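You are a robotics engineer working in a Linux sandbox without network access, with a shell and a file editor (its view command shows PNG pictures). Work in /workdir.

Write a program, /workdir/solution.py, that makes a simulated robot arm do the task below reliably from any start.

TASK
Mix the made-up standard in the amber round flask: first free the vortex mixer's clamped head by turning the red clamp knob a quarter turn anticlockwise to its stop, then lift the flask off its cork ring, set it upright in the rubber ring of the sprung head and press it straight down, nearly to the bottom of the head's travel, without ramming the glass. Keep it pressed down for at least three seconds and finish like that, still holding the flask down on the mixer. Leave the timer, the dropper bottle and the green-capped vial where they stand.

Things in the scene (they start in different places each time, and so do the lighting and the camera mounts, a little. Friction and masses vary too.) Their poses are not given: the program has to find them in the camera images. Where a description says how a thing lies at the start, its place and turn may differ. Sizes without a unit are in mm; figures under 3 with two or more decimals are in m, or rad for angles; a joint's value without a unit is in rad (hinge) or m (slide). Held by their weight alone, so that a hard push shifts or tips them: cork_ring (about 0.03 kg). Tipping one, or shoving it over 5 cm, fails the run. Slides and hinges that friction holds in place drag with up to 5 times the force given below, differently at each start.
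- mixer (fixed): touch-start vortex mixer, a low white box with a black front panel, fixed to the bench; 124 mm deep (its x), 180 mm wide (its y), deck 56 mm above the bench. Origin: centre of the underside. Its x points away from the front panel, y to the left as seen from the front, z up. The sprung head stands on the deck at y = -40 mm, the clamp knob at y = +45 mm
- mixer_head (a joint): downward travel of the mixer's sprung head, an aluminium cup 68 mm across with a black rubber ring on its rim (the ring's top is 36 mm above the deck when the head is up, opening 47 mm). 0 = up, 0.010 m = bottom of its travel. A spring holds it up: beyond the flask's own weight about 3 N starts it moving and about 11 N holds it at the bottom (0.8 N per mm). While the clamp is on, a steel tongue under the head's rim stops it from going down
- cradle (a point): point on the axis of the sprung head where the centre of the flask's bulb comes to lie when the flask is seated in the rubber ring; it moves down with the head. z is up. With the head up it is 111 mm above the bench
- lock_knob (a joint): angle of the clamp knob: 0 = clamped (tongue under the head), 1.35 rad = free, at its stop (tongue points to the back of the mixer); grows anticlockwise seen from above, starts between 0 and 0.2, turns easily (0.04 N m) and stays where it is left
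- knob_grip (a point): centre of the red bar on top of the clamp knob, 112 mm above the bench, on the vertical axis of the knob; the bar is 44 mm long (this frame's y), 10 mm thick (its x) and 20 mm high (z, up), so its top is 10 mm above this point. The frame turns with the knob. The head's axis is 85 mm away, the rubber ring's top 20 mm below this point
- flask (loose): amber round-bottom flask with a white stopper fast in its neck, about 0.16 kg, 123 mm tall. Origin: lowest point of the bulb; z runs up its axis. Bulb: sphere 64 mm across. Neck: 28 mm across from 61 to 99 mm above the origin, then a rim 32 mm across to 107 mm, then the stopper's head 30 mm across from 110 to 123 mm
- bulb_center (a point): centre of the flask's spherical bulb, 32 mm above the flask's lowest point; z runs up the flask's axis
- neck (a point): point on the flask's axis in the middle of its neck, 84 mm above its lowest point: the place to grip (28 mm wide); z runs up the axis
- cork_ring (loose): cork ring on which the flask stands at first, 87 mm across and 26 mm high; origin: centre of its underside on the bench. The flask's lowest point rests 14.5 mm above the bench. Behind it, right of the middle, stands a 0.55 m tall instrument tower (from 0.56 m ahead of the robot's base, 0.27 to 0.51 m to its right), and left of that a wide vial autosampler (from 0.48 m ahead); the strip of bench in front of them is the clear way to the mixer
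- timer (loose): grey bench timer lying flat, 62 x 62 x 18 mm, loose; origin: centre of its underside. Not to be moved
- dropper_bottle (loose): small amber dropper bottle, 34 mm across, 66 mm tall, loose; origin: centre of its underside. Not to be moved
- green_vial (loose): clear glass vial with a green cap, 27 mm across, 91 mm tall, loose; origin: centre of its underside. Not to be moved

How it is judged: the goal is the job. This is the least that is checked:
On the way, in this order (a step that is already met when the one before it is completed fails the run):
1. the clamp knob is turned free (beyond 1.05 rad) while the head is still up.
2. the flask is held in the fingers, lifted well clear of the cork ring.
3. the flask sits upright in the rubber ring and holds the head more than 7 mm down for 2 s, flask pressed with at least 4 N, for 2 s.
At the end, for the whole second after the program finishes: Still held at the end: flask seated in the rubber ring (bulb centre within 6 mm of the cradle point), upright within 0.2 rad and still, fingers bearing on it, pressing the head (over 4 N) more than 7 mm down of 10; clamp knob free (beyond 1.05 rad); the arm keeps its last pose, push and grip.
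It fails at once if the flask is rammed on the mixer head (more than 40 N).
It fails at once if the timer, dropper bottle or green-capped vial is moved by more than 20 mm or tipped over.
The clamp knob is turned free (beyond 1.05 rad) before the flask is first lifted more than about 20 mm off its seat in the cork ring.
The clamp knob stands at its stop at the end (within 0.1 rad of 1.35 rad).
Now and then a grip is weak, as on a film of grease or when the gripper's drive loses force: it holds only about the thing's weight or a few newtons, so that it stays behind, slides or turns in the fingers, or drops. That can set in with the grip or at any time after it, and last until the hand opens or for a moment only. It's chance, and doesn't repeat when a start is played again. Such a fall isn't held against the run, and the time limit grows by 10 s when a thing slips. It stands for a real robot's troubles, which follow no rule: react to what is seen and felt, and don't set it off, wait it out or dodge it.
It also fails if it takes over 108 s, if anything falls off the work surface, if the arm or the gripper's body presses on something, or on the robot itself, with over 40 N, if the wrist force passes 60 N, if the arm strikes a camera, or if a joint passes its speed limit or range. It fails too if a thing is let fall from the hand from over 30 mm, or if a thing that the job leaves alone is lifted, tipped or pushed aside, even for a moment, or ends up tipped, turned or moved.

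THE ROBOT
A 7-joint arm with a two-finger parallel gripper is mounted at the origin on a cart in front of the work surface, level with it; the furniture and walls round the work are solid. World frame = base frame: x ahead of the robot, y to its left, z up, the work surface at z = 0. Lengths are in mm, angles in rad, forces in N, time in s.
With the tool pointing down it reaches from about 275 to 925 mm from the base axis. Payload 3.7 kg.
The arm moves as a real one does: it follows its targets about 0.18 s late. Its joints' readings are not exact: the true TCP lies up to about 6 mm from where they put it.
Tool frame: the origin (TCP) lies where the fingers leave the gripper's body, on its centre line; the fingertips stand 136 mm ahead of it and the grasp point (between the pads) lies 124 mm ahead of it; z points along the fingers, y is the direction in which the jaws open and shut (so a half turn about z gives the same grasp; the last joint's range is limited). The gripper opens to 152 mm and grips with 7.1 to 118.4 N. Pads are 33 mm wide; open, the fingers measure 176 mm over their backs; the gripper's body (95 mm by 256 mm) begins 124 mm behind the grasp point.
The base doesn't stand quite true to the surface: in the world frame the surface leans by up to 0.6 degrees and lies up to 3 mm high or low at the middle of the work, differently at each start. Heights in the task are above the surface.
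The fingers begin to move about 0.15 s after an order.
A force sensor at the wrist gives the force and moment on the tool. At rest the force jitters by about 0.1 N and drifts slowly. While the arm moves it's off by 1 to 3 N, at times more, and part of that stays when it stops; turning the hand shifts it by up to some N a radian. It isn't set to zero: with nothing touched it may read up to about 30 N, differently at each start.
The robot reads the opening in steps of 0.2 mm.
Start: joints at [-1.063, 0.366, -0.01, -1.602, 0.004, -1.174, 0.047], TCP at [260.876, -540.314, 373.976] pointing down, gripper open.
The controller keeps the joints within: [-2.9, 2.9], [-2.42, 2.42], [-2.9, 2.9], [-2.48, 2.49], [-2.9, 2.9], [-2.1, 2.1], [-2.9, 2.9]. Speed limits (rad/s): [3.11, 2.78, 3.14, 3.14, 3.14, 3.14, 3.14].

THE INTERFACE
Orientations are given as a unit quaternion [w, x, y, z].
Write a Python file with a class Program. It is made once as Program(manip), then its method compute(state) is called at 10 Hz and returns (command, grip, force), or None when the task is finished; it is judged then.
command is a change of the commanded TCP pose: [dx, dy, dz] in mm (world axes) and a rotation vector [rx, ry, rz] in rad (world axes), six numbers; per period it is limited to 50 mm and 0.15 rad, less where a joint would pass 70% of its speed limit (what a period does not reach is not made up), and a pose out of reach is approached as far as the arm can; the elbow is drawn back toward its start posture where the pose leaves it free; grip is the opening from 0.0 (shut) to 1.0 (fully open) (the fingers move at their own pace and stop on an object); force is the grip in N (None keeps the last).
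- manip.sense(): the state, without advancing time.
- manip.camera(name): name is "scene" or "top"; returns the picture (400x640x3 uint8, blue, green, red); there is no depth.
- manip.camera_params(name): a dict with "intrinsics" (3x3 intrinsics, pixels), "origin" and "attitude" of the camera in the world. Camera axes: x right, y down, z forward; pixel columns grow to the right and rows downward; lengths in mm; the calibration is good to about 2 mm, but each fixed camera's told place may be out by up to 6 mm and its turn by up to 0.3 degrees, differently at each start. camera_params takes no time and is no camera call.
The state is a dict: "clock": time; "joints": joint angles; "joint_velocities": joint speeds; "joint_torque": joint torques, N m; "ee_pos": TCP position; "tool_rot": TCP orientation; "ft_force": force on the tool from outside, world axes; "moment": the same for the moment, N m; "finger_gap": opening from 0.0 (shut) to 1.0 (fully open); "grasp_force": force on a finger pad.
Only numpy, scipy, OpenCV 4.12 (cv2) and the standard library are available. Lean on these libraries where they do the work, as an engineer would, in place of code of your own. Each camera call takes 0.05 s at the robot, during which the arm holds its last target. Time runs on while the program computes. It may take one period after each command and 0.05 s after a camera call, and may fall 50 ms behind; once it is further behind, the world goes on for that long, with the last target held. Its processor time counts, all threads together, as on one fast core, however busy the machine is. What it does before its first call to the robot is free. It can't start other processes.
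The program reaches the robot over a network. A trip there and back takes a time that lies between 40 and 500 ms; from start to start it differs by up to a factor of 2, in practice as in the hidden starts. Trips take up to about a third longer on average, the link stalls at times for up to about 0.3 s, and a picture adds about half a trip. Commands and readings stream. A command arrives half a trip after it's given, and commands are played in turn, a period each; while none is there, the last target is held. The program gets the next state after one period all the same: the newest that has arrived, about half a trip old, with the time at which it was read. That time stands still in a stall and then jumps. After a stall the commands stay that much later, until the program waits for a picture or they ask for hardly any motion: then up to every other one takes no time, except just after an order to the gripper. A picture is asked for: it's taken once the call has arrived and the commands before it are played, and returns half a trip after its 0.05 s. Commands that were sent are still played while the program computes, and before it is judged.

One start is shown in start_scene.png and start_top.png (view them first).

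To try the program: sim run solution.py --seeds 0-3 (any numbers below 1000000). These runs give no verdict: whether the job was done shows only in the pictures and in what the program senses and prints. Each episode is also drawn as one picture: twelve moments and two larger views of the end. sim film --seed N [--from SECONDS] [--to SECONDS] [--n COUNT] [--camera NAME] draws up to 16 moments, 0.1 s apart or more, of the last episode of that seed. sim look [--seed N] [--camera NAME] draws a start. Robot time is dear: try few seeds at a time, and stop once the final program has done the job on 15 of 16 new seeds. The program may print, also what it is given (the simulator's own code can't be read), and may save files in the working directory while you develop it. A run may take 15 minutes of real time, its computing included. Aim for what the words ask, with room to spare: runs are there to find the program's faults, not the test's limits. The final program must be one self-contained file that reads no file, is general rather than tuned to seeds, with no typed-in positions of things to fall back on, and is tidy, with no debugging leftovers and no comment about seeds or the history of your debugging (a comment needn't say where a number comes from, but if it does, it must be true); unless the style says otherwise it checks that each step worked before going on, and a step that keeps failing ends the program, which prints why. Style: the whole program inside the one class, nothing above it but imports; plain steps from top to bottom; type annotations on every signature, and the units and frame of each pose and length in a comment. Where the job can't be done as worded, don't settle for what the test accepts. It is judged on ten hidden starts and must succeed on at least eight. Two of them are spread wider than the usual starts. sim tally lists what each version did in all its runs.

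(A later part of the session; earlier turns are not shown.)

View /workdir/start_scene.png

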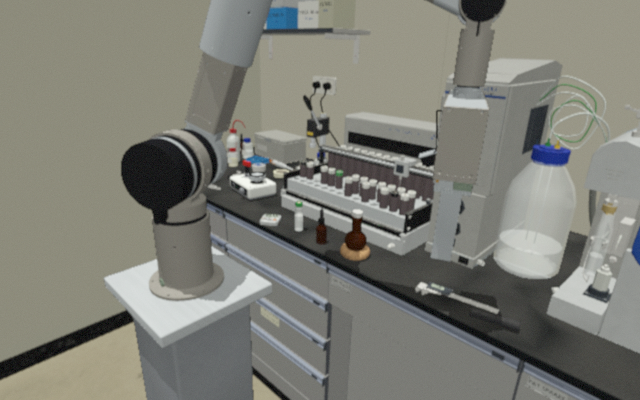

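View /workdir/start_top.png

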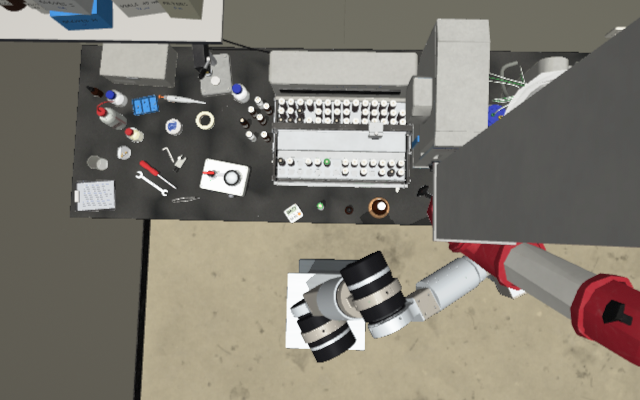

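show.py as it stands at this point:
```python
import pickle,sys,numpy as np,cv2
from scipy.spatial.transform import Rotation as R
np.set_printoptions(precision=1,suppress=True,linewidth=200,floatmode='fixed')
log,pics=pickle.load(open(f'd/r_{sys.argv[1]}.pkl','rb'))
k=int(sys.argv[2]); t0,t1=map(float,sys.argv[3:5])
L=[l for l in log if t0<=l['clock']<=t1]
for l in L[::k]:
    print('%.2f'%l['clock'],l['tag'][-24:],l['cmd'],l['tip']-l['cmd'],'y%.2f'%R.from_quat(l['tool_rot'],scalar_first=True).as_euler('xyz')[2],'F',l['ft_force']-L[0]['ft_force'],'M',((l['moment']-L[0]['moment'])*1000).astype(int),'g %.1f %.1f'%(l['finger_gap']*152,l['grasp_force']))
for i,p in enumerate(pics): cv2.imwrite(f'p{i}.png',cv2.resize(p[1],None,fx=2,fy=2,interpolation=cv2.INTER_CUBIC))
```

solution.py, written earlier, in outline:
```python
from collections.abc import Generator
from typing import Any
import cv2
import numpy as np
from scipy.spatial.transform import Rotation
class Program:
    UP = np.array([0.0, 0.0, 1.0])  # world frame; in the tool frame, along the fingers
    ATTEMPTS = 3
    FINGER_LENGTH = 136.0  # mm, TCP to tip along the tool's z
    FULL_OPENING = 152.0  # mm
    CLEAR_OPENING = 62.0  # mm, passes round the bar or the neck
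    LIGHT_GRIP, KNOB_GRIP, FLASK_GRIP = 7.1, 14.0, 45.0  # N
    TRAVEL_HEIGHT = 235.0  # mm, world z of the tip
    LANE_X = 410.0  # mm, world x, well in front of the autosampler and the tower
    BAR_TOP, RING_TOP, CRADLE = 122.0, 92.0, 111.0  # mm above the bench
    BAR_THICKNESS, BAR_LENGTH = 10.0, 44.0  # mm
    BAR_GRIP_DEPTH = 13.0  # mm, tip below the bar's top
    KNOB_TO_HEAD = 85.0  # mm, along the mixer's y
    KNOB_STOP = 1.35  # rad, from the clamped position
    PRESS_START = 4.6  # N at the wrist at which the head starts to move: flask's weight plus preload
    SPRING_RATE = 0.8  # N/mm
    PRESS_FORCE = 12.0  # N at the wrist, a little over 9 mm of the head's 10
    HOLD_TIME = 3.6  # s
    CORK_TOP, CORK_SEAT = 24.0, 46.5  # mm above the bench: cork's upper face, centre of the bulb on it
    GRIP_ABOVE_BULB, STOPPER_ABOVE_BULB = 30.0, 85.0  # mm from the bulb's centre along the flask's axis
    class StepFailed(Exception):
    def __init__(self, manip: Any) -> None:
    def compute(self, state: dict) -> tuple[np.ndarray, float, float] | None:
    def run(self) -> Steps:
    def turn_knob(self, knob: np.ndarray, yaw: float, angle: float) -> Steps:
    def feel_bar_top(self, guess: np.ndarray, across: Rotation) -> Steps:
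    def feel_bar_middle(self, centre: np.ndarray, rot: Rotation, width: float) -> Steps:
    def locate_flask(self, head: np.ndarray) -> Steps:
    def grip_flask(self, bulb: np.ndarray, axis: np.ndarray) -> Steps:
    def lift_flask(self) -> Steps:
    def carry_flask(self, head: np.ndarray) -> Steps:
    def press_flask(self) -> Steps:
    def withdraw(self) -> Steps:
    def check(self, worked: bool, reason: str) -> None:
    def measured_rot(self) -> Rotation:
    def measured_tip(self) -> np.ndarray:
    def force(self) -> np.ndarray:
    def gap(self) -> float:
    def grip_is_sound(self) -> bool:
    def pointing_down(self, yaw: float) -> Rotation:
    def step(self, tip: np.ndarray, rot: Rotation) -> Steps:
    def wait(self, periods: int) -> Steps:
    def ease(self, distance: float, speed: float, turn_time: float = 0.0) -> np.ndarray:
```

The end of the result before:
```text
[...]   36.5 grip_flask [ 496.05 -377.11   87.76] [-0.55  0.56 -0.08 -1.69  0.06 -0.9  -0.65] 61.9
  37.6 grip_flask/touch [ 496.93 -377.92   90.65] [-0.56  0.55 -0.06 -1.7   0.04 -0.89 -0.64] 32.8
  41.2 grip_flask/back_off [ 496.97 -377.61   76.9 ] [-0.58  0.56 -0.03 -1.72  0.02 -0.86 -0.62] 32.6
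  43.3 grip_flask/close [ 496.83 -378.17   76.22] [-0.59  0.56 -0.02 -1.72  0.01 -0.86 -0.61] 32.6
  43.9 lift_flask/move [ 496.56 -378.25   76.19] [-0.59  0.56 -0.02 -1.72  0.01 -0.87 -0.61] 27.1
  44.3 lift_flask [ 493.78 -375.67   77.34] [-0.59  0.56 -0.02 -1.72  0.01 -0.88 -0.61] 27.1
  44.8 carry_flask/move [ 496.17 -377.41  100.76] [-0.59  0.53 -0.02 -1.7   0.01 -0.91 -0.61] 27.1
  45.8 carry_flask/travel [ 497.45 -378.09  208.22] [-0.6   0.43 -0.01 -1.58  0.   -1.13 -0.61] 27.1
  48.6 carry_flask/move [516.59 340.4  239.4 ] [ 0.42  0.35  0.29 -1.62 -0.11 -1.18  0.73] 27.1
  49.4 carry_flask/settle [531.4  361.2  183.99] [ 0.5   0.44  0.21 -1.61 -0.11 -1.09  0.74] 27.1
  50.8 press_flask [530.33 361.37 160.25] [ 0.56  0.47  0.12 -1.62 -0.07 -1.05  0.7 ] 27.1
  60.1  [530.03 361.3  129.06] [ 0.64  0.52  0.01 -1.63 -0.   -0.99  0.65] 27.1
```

```bash
cd /workdir; cat > t2.py <<'E'
import pickle,glob,numpy as np,cv2
from solution import Program
from scipy.spatial.transform import Rotation as R
from scipy.optimize import least_squares
np.set_printoptions(precision=2,suppress=True,linewidth=200)
class M:
    def sense(s): return log[0]
    def camera(s,n): return im
    def camera_params(s,n): return cp
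log,pics=pickle.load(open('d/r_302973.pkl','rb'));_,im,cp,_=pics[-1];p=Program(M());p.look();print(p.find_cork(),p.find_knob(p.find_head())[0] if 0 else '')
_,im,cp,_=pics[0];p.look();print(p.find_knob(p.find_head())[0])
# wrist geometry from the joint logs: z-y-z-y-z-y-z chain
Q=[];P=[];O=[]
for f in glob.glob('d/r_*')+glob.glob('d/x_*'):
    for l in pickle.load(open(f,'rb'))[0][::15]: Q.append(l['joints']);P.append(l['ee_pos']);O.append(R.from_quat(l['tool_rot'],scalar_first=True).as_matrix())
Q=np.array(Q);P=np.array(P);O=np.array(O)
import itertools
for sg in itertools.product([1,-1],repeat=3):
    Rs=[R.identity(len(Q))]
    for i,(a,s) in enumerate(zip('zyzyzyz',[1,sg[0],1,sg[1],1,sg[2],1])): Rs.append(Rs[-1]*R.from_euler(a,s*Q[:,i]))
    e=np.abs(Rs[-1].as_matrix()[:,:,2]-O[:,:,2]).max()
    if e<.05:
        A=np.concatenate([r.as_matrix() for r in Rs[1:]],2).reshape(-1,21);x=np.linalg.lstsq(A,P.ravel(),rcond=1e-6)[0];print(sg,e,x.reshape(7,3),np.std(A@x-P.ravel()))
E
python3 t2.py; sim film --seed 44 --from 33.5 --to 34.7 --n 4 --camera top; sim film --seed 46 --from 34.5 --to 42 --n 4 --camera top;
```

```text
[ 503.  -417.5   24. ] 
[551.03 393.48 122.  ]
(1, -1, -1) 5.039371697712625e-16 [[ -0.    45.   303.42]
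 [  0.    45.   275.31]
 [ -0.   -34.9  275.31]
 [ -0.   -34.9  218.56]
 [  0.   -25.22 218.56]
 [ -0.   -25.22 137.36]
 [  0.     0.   137.36]] 9.047629864013866e-13
(-1, 1, 1) 0.022038563164622046 [[ 489.7    35.59  244.16]
 [-465.82   35.59 -187.02]
 [  61.38   37.75 -187.02]
 [   2.65   37.75   87.67]
 [ 334.03  -89.19   87.67]
 [-637.89  -89.19 -180.96]
 [   1.23    2.64 -180.96]] 9.943882180684335
picture: /workdir/pics/part_0_44.png
picture: /workdir/pics/part_1_46.png
```

View /workdir/pics/part_0_44.png

View /workdir/pics/part_1_46.png

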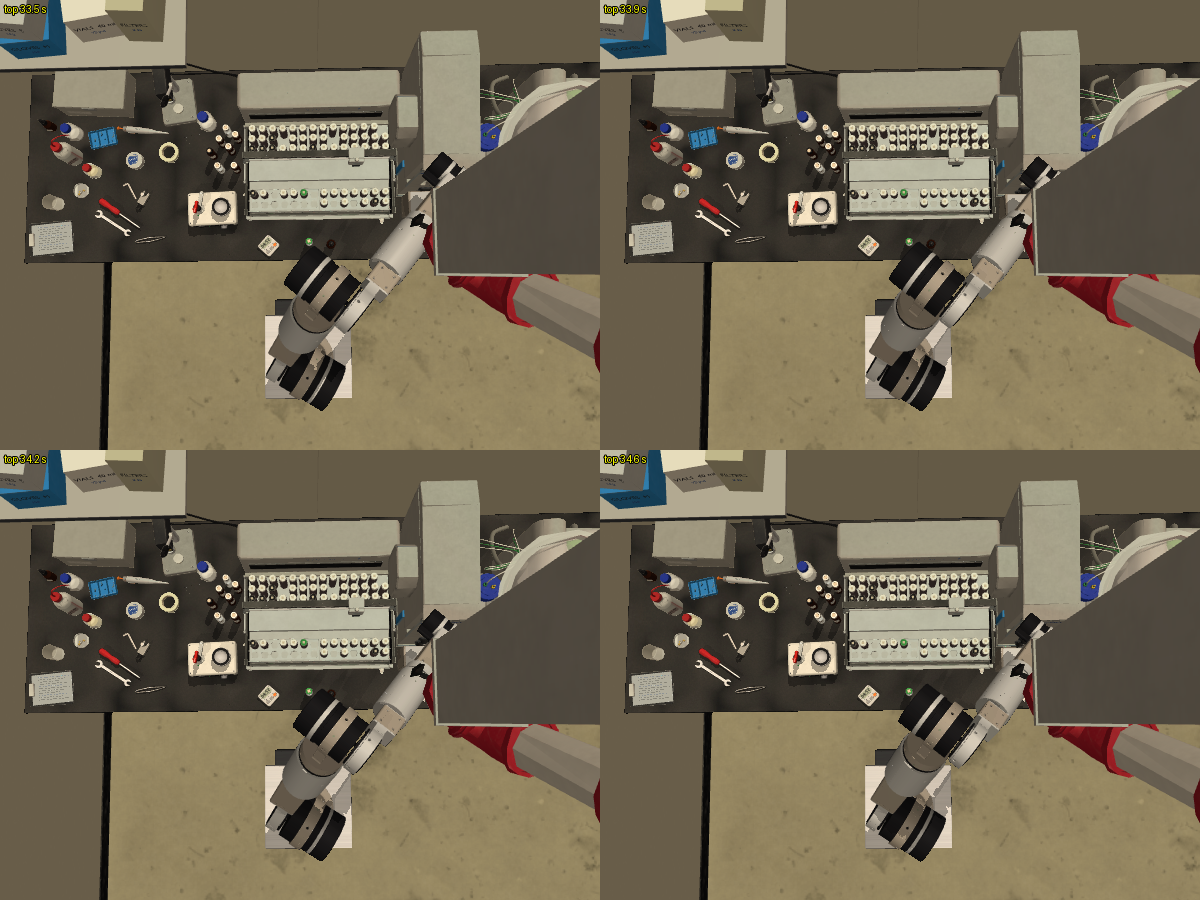

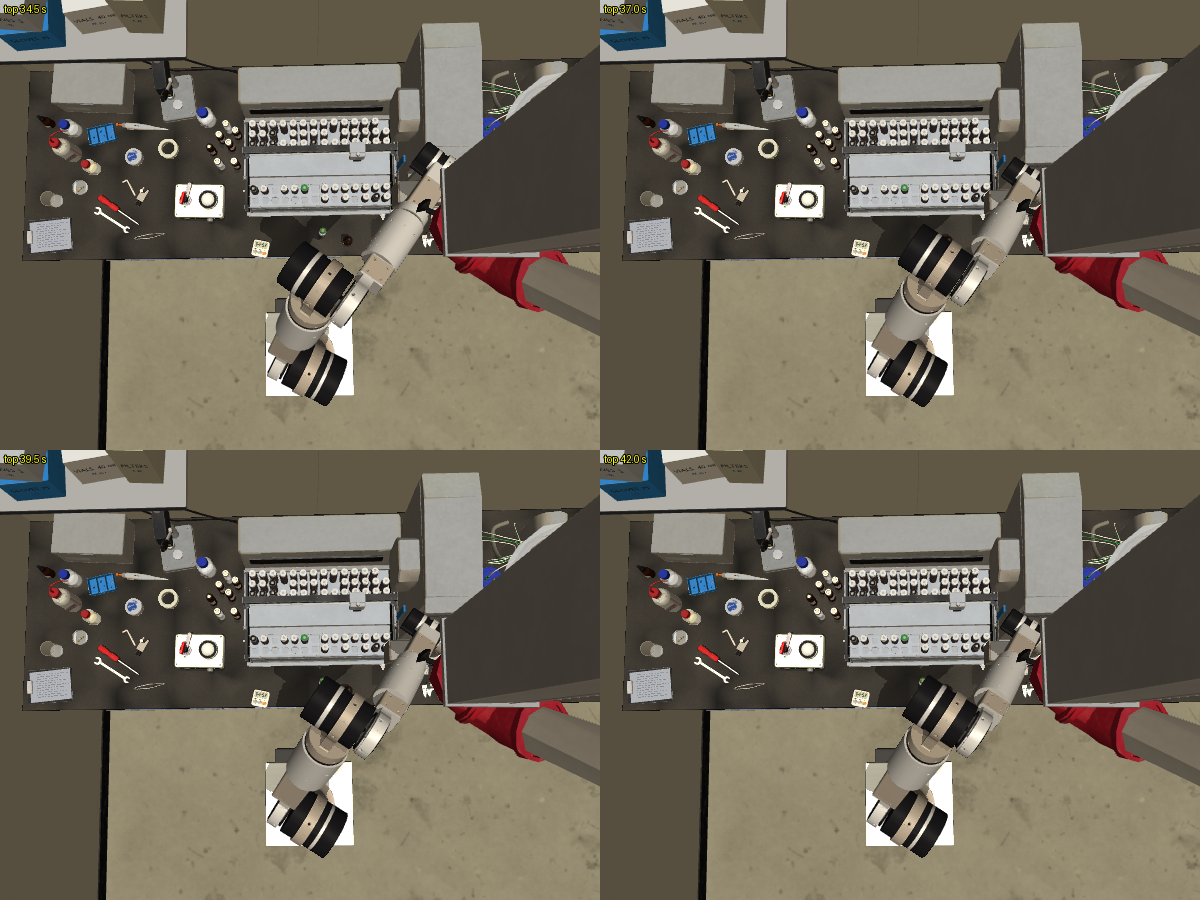

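```bash
cd /workdir; python3 show.py 306126 1 36 40.5 | cut -c1-160;  python3 show.py 277426 2 40.5 45 | cut -c1-160; python3 show.py 306126 3 45.7 60 | cut -c1-160
```

```text
36.03 grip_flask/touch [ 414.5 -321.9   78.6] [ 0.3 -0.3  2.6] y-0.00 F [0.0 0.0 0.0] M [0 0 0] g 32.6 0.0
36.13 grip_flask/touch [ 414.5 -321.9   78.1] [ 0.3 -0.3  2.6] y-0.00 F [ 0.4  0.2 -0.2] M [ 0 -5 -4] g 32.6 0.0
36.23 grip_flask/touch [ 414.5 -321.9   77.6] [ 0.3 -0.3  2.6] y-0.00 F [-0.0 -0.0  0.0] M [ -5 -11  -1] g 32.6 0.0
36.33 grip_flask/touch [ 414.5 -321.9   77.1] [ 0.3 -0.3  2.6] y-0.00 F [ 0.0 -0.4  0.1] M [-3 -7 -5] g 32.6 0.0
36.43 grip_flask/touch [ 414.5 -321.9   76.6] [ 0.3 -0.3  2.6] y-0.00 F [ 0.2 -0.2 -0.2] M [-2 -5 -1] g 32.6 0.0
36.53 grip_flask/touch [ 414.5 -321.9   76.1] [ 0.3 -0.3  2.6] y-0.00 F [ 0.3 -0.3 -0.1] M [ 0 -1 -2] g 32.6 0.0
36.63 grip_flask/touch [ 414.5 -321.9   75.6] [ 0.3 -0.3  2.6] y-0.00 F [ 0.2 -0.4  1.3] M [-35   6  -1] g 32.6 0.6
36.73 grip_flask/back_off [ 414.5 -321.9   81.9] [ 0.4 -0.5 -4.0] y0.00 F [-0.2 -0.2  3.9] M [-89  77  -8] g 32.6 1.7
36.83 grip_flask/back_off [ 414.5 -321.9   81.9] [ 0.5 -0.8 -4.3] y-0.00 F [-0.5 -0.7  6.3] M [-233  121  -15] g 32.6 2.8
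36.93 grip_flask/back_off [ 414.5 -321.9   81.9] [ 0.5 -1.0 -4.5] y-0.00 F [-0.2 -0.8  6.8] M [-300  107  -10] g 32.6 3.1
37.03 grip_flask/back_off [ 414.5 -321.9   81.9] [ 0.5 -1.1 -4.5] y-0.00 F [ 0.0 -0.5  6.0] M [-233   41   -7] g 32.6 2.8
37.13 grip_flask/back_off [ 414.5 -321.9   81.9] [ 0.2 -1.0 -4.5] y-0.00 F [ 0.9 -1.1  5.8] M [-446 -222    9] g 32.6 2.9
37.23 grip_flask/back_off [ 414.5 -321.9   81.9] [ 0.1 -0.8 -4.5] y0.00 F [ 1.5 -2.1  6.5] M [-660 -382   16] g 32.6 3.3
37.33 grip_flask/back_off [ 414.5 -321.9   81.9] [ 0.1 -0.7 -4.5] y0.00 F [ 1.3 -2.5  6.7] M [-776 -369    8] g 32.6 3.5
37.43 grip_flask/back_off [ 414.5 -321.9   81.9] [ 0.1 -0.7 -4.5] y0.00 F [ 1.3 -3.0  6.9] M [-858 -310    5] g 32.6 3.7
37.53 grip_flask/back_off [ 414.5 -321.9   81.9] [ 0.0 -0.7 -4.5] y0.00 F [ 1.6 -2.2  7.0] M [-736 -397   13] g 32.6 3.6
37.63 grip_flask/back_off [ 414.5 -321.9   81.9] [ 0.0 -0.9 -4.6] y0.00 F [ 1.8 -2.3  7.1] M [-642 -431    8] g 32.6 3.6
37.73 grip_flask/back_off [ 414.5 -321.9   81.9] [ 0.0 -0.9 -4.6] y-0.00 F [ 1.5 -2.3  7.5] M [-670 -401   14] g 32.6 3.8
37.83 grip_flask/back_off [ 414.5 -321.9   81.9] [ 0.1 -0.9 -4.6] y-0.00 F [ 1.5 -2.1  7.8] M [-696 -374    9] g 32.6 4.0
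37.93 grip_flask/back_off [ 414.5 -321.9   81.9] [ 0.1 -0.9 -4.6] y-0.00 F [ 1.4 -2.4  8.1] M [-715 -342   10] g 32.6 4.1
38.03 grip_flask/back_off [ 414.5 -321.9   81.9] [ 0.1 -0.9 -4.7] y-0.00 F [ 1.2 -2.4  8.4] M [-752 -303   12] g 32.6 4.3
38.13 grip_flask/back_off [ 414.5 -321.9   81.9] [ 0.1 -1.0 -4.7] y-0.00 F [ 1.3 -2.1  7.6] M [-535 -383   20] g 32.6 3.8
38.23 grip_flask/back_off [ 414.5 -321.9   81.9] [ 0.1 -1.0 -4.7] y0.00 F [ 1.2 -1.5  7.9] M [-543 -304   18] g 32.6 3.9
38.33 grip_flask/back_off [ 414.5 -321.9   81.9] [ 0.1 -1.0 -4.7] y0.00 F [ 1.0 -1.7  8.1] M [-520 -285   17] g 32.6 3.9
38.43 grip_flask/back_off [ 414.5 -321.9   81.9] [ 0.1 -1.1 -4.7] y0.00 F [ 1.2 -1.7  8.2] M [-530 -277   12] g 32.6 3.9
38.53 grip_flask/back_off [ 414.5 -321.9   81.9] [ 0.1 -1.1 -4.7] y0.00 F [ 0.9 -1.5  8.2] M [-512 -256    4] g 32.6 4.0
38.63 grip_flask/back_off [ 414.5 -321.9   81.9] [ 0.2 -1.1 -4.7] y0.00 F [ 0.9 -1.5  8.4] M [-501 -239    7] g 32.6 4.0
38.73 grip_flask/back_off [ 414.5 -321.9   81.9] [ 0.2 -1.1 -4.7] y0.00 F [ 0.9 -1.4  8.4] M [-498 -220    6] g 32.6 4.0
38.83 grip_flask/close [ 414.5 -321.9   81.9] [ 0.2 -1.1 -4.7] y0.00 F [ 0.9 -1.5  8.6] M [-485 -200   10] g 32.6 4.0
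38.93 grip_flask/close [ 414.5 -321.9   81.9] [ 0.2 -1.1 -4.7] y0.00 F [ 0.7 -1.4  8.7] M [-478 -185    4] g 32.6 4.1
39.03 grip_flask/close [ 414.5 -321.9   81.9] [ 0.2 -1.2 -4.8] y0.00 F [ 0.7 -1.3  8.8] M [-481 -169    8] g 32.6 4.1
39.13 grip_flask/close [ 414.5 -321.9   81.9] [ 0.2 -1.4 -4.7] y0.00 F [ 0.4 -1.5 22.9] M [-126 -212  -10] g 29.1 31.3
39.23 grip_flask/close [ 414.5 -321.9   81.9] [-0.0 -1.7 -4.6] y0.00 F [ 2.0 -2.7 29.1] M [-720 -569    3] g 26.8 62.9
39.33 grip_flask/close [ 414.5 -321.9   81.9] [-0.0 -1.7 -4.6] y0.00 F [ 2.1 -2.1 29.0] M [-568 -643    8] g 26.8 62.9
39.43 lift_flask/move [ 414.5 -321.9   85.0] [-0.1 -1.7 -7.7] y0.00 F [ 2.4 -1.7 29.0] M [-429 -711   13] g 26.8 62.9
39.53 lift_flask/move [ 414.5 -321.9   91.9] [ -0.1  -1.7 -14.6] y0.00 F [ 2.5 -1.1 29.4] M [-312 -747   11] g 26.8 62.9
39.63 lift_flask/move [ 414.5 -321.9   98.8] [ -0.1  -1.7 -21.4] y-0.00 F [ 2.8 -1.3 26.6] M [-338 -781   32] g 26.8 62.5
39.73 lift_flask/move [ 414.5 -321.9  101.9] [ -0.8  -0.8 -24.0] y-0.00 F [ 1.9 -2.0  0.9] M [-300 -331  -14] g 26.8 59.5
39.83 lift_flask [ 414.5 -321.9  101.9] [ -4.1   2.5 -21.4] y-0.00 F [ 1.0 -0.1 -2.6] M [-13 -31  -8] g 26.8 59.6
39.93 lift_flask [ 414.5 -321.9  101.9] [ -4.8   3.2 -14.1] y-0.00 F [ 0.1 -0.1 -2.5] M [ 63  40 -14] g 26.8 59.7
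40.03 lift_flask [ 414.5 -321.9  101.9] [-2.0  1.0 -5.7] y-0.00 F [ 0.9  0.4 -1.5] M [-53 -34  -1] g 26.8 59.7
40.13 lift_flask [ 414.5 -321.9  101.9] [-0.5 -0.0 -1.3] y-0.00 F [-0.0 -0.2 -1.0] M [-29 -22  -7] g 26.8 59.7
40.23 lift_flask [ 414.5 -321.9  101.9] [-0.3 -0.1 -0.1] y-0.00 F [ 0.2 -0.3 -1.7] M [-19   0   0] g 26.8 59.7
40.33 carry_flask/move [ 414.5 -321.9  105.6] [-0.3 -0.2 -3.6] y-0.00 F [ 0.1 -0.3 -1.9] M [-9  6 -7] g 26.8 59.7
40.43 carry_flask/move [ 414.5 -321.9  115.7] [ -0.2  -0.3 -13.6] y-0.00 F [ 0.2 -0.2 -1.8] M [-17  -2   0] g 26.8 59.7
40.56 grip_flask/touch [ 510.0 -379.6   79.1] [ 0.2 -0.3  2.9] y-0.00 F [0.0 0.0 0.0] M [0 0 0] g 32.6 0.5
40.77 grip_flask/touch [ 510.0 -379.6   78.1] [ 0.3 -0.3  2.9] y-0.00 F [-0.2 -0.1 -0.3] M [-25  11   4] g 32.6 0.5
40.96 grip_flask/touch [ 510.0 -379.6   77.1] [ 0.3 -0.3  2.9] y-0.00 F [ 0.1 -0.4 -0.2] M [-2  4 -4] g 32.6 0.5
41.16 grip_flask/back_off [ 510.0 -379.6   83.3] [ 0.3 -0.6 -4.0] y-0.00 F [-0.4 -0.5  3.9] M [-117  100   -7] g 32.6 2.2
41.36 grip_flask/back_off [ 510.0 -379.6   83.3] [ 0.5 -1.0 -4.5] y-0.00 F [-1.3  0.3  9.8] M [-96 281 -18] g 32.6 4.6
41.57 grip_flask/back_off [ 510.0 -379.6   83.3] [ 0.5 -1.1 -4.6] y-0.00 F [-1.0  0.3 10.3] M [-33 323 -23] g 32.6 4.8
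41.77 grip_flask/back_off [ 510.0 -379.6   83.3] [ 0.2 -0.9 -4.6] y0.00 F [ 0.4 -1.1 10.8] M [-392 -166    6] g 32.6 5.4
41.97 grip_flask/back_off [ 510.0 -379.6   83.3] [ 0.2 -0.9 -4.6] y0.00 F [ 0.7 -0.9 11.4] M [-418 -184   10] g 32.6 5.5
42.16 grip_flask/back_off [ 510.0 -379.6   83.3] [ 0.2 -0.9 -4.6] y0.00 F [ 0.4 -0.9 11.8] M [-400 -142    5] g 32.6 5.7
42.37 grip_flask/back_off [ 510.0 -379.6   83.3] [ 0.2 -1.0 -4.6] y0.00 F [ 0.5 -0.9 12.2] M [-377 -119    1] g 32.6 5.8
42.57 grip_flask/back_off [ 510.0 -379.6   83.3] [ 0.2 -1.0 -4.6] y0.00 F [ 0.4 -0.9 12.6] M [-362  -85    8] g 32.6 6.0
42.76 grip_flask/back_off [ 510.0 -379.6   83.3] [ 0.2 -1.0 -4.7] y0.00 F [ 0.3 -0.9 13.0] M [-346  -56    2] g 32.6 6.1
42.97 grip_flask/back_off [ 510.0 -379.6   83.3] [ 0.2 -1.1 -4.7] y0.00 F [-0.1 -0.7 13.2] M [-319  -10   -3] g 32.6 6.2
43.16 grip_flask/back_off [ 510.0 -379.6   83.3] [ 0.3 -1.1 -4.7] y0.00 F [-0.2 -0.6 13.7] M [-293   31   -1] g 32.6 6.3
43.36 grip_flask/close [ 510.0 -379.6   83.3] [ 0.3 -1.1 -4.7] y0.00 F [-0.3 -0.4 14.2] M [-256   62   -3] g 32.6 6.4
43.57 grip_flask/close [ 510.0 -379.6   83.3] [ 0.3 -1.1 -4.7] y0.00 F [-0.5 -0.3 14.1] M [-245  107   -7] g 32.6 6.4
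43.76 grip_flask/close [ 510.0 -379.6   83.3] [ 0.1 -1.3 -4.7] y0.00 F [-0.1 -0.5 18.2] M [ 41  21 -33] g 26.8 52.0
43.97 lift_flask/move [ 510.0 -379.6   93.3] [  0.1  -1.3 -14.7] y0.00 F [-0.1 -0.6 18.2] M [  8  27 -34] g 26.8 52.0
44.17 lift_flask/move [ 510.0 -379.6  103.3] [ -0.0  -1.3 -24.7] y0.00 F [ 1.2 -1.8 17.2] M [-363 -386  -22] g 26.8 52.0
44.37 lift_flask [ 510.0 -379.6  103.3] [ -4.6   3.5 -21.2] y0.00 F [-1.1  1.3 -4.5] M [393 115   4] g 26.8 51.1
44.56 lift_flask [ 510.0 -379.6  103.3] [-1.6  1.2 -5.2] y0.00 F [ 0.1 -0.3 -2.3] M [230 -39 -11] g 26.8 51.1
44.76 carry_flask/move [ 510.0 -379.6  107.0] [-0.5 -0.2 -3.9] y-0.00 F [-0.3  0.4 -3.1] M [281  14  -1] g 26.8 51.1
44.96 carry_flask/move [ 510.0 -379.6  131.7] [ -0.3  -0.3 -28.3] y-0.00 F [-0.1  0.6 -3.3] M [284   4 -10] g 26.8 51.1
45.73 carry_flask/settle [481.0 300.1 164.5] [ 0.2 -0.4  0.6] y-0.00 F [0.0 0.0 0.0] M [0 0 0] g 26.8 59.7
46.03 press_flask [481.0 300.1 162.4] [ 0.5 -0.2  2.8] y-0.00 F [ 0.1 -0.1  0.1] M [ -1 -10  -3] g 26.8 59.7
46.33 press_flask [481.0 300.1 160.3] [-0.2 -0.6  3.3] y-0.00 F [ 0.1 -0.2 -0.1] M [ 0 -1 -4] g 26.8 59.7
46.62 press_flask [481.0 300.1 158.2] [ 0.2 -0.4  3.4] y-0.00 F [ 0.1 -0.1  0.1] M [ 3 -4 -3] g 26.8 59.7
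46.93 press_flask [481.0 300.1 156.1] [ 0.2 -0.3  3.3] y-0.00 F [-0.1  0.0 -0.0] M [ -4 -10   2] g 26.8 59.7
47.23 press_flask [481.0 300.1 154.0] [ 0.3 -0.3  3.4] y-0.00 F [-0.2  0.0 -0.0] M [ 0 -5 10] g 26.8 59.7
47.53 press_flask [481.0 300.1 151.9] [ 0.5 -0.1  3.5] y-0.00 F [-0.0 -0.1 -0.1] M [ 0 -2  1] g 26.8 59.7
47.83 press_flask [481.0 300.1 149.8] [0.8 0.1 3.7] y-0.00 F [-0.2  0.4  0.0] M [-9 -4  2] g 26.8 59.7
48.13 press_flask [481.0 300.1 147.7] [1.1 0.3 3.9] y-0.00 F [ 0.4  0.2 -0.1] M [-4  0 -2] g 26.8 59.7
48.43 press_flask [481.0 300.1 145.6] [1.6 0.6 4.2] y-0.00 F [ 0.1 -0.1 -0.1] M [-6  6  0] g 26.8 59.7
48.73 press_flask [481.0 300.1 143.5] [2.1 1.0 4.6] y-0.00 F [ 0.2 -0.1 -0.2] M [-7  7 -1] g 26.8 59.7
49.03 press_flask [481.0 300.1 141.4] [ 0.5 -0.1  3.5] y-0.00 F [-0.2  0.3  1.1] M [143 111 -15] g 26.8 59.8
49.33 press_flask [480.7 300.5 139.5] [0.3 0.2 3.4] y0.00 F [-2.3  3.1  5.5] M [903 764  -2] g 26.8 60.5
49.63 press_flask [480.3 301.0 138.0] [ 0.7 -0.4  2.8] y0.00 F [-2.7  3.9  7.3] M [1155  848   17] g 26.8 60.7
49.93 press_flask [479.8 301.6 136.8] [ 0.8 -0.5  2.5] y0.00 F [-3.1  4.0  7.6] M [1146  932    4] g 26.8 60.7
50.23 press_flask [479.4 302.1 135.8] [ 1.0 -0.8  2.3] y0.00 F [-2.4  2.8  8.7] M [812 734   0] g 26.8 60.8
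50.53 press_flask [479.1 302.4 135.0] [ 1.2 -1.0  2.2] y-0.00 F [-1.5  1.6  9.2] M [490 536   0] g 26.8 60.8
50.83 press_flask [478.9 302.6 134.4] [ 1.4 -1.1  2.1] y-0.00 F [-1.2  0.9  9.9] M [286 394  -4] g 26.8 60.8
51.13 press_flask [478.9 302.6 133.9] [ 1.3 -1.1  2.0] y-0.00 F [-1.1  0.7 10.2] M [145 305  -9] g 26.8 60.8
51.43 press_flask [478.9 302.6 133.5] [ 1.3 -1.0  1.8] y-0.00 F [-1.0  0.5 10.7] M [143 315 -13] g 26.8 60.9
51.73 press_flask [478.9 302.6 133.2] [ 1.3 -1.0  1.7] y-0.00 F [-0.7  0.6 10.9] M [152 313  -5] g 26.8 60.9
52.03 press_flask [478.9 302.6 133.0] [ 1.3 -1.0  1.6] y-0.00 F [-0.6  0.9 11.3] M [188 279  -8] g 26.8 60.9
52.33 press_flask [478.9 302.6 132.8] [ 1.3 -1.0  1.5] y-0.00 F [-0.5  0.8 11.6] M [226 245 -17] g 26.8 60.9
52.63 press_flask [478.9 302.6 132.8] [ 1.3 -1.0  1.3] y-0.00 F [-0.3  0.9 11.6] M [271 193  -4] g 26.8 61.0
52.93 press_flask [478.9 302.6 132.8] [ 1.2 -1.1  1.2] y-0.00 F [-0.2  1.3 11.8] M [333 132  -3] g 26.8 61.0
53.23 press_flask [478.9 302.7 132.8] [ 1.2 -1.1  1.1] y-0.00 F [ 0.2  1.3 11.8] M [416  29 -11] g 26.8 61.0
53.53 press_flask [479.0 303.0 132.8] [ 1.1 -1.4  1.0] y-0.00 F [ 0.5  1.5 12.0] M [462 -85  -8] g 26.8 61.0
53.83 press_flask [479.1 303.2 132.8] [ 0.9 -1.6  0.9] y-0.00 F [ 1.1  1.7 12.1] M [ 486 -248  -13] g 26.8 61.0
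54.13 press_flask [479.3 303.5 132.8] [ 0.6 -1.9  0.7] y-0.00 F [ 1.6  1.7 12.2] M [ 531 -436  -11] g 26.8 61.0
54.43 press_flask [479.6 303.8 132.8] [ 0.3 -2.2  0.4] y-0.00 F [ 2.3  2.0 12.3] M [ 617 -633    0] g 26.8 61.0
54.73 press_flask [480.0 304.1 132.8] [-0.2 -2.5  0.1] y-0.00 F [ 2.9  2.4 12.8] M [ 735 -823   -2] g 26.8 61.0
55.03 press_flask [480.5 304.5 132.8] [-0.8 -3.0 -0.3] y-0.00 F [ 3.7  2.7 13.7] M [  878 -1043     1] g 26.8 61.2
55.33 press_flask [481.0 305.0 133.1] [-1.3 -3.5 -0.7] y-0.00 F [ 3.2  3.3 22.6] M [ 997 -950    0] g 26.8 62.1
55.63 press_flask [481.2 305.3 133.4] [-1.2 -3.6 -1.1] y-0.00 F [-0.2  0.8 24.2] M [243  65   2] g 26.8 62.3
55.93 press_flask [481.0 305.2 133.7] [-0.8 -3.5 -1.4] y-0.00 F [-2.3 -0.4 24.2] M [-196  669   -5] g 26.8 62.3
56.23 press_flask [480.7 305.2 134.0] [-0.4 -3.4 -1.7] y-0.00 F [-2.1 -0.5 22.7] M [-198  582  -11] g 26.8 62.1
56.53 press_flask [480.4 305.1 134.3] [-0.2 -3.3 -1.9] y-0.00 F [-1.5 -0.5 21.1] M [-214  455   -9] g 26.8 61.9
56.83 press_flask [480.4 305.1 134.6] [-0.2 -3.3 -2.2] y-0.00 F [-1.1 -0.7 19.7] M [-190  354  -18] g 26.8 61.8
57.13 press_flask [480.4 305.1 134.9] [-0.2 -3.3 -2.5] y-0.00 F [-1.0 -0.5 18.6] M [-147  300  -11] g 26.8 61.7
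57.43 press_flask [480.4 305.1 135.2] [-0.2 -3.3 -2.8] y-0.00 F [-0.6 -0.3 18.1] M [-86 265 -15] g 26.8 61.6
```

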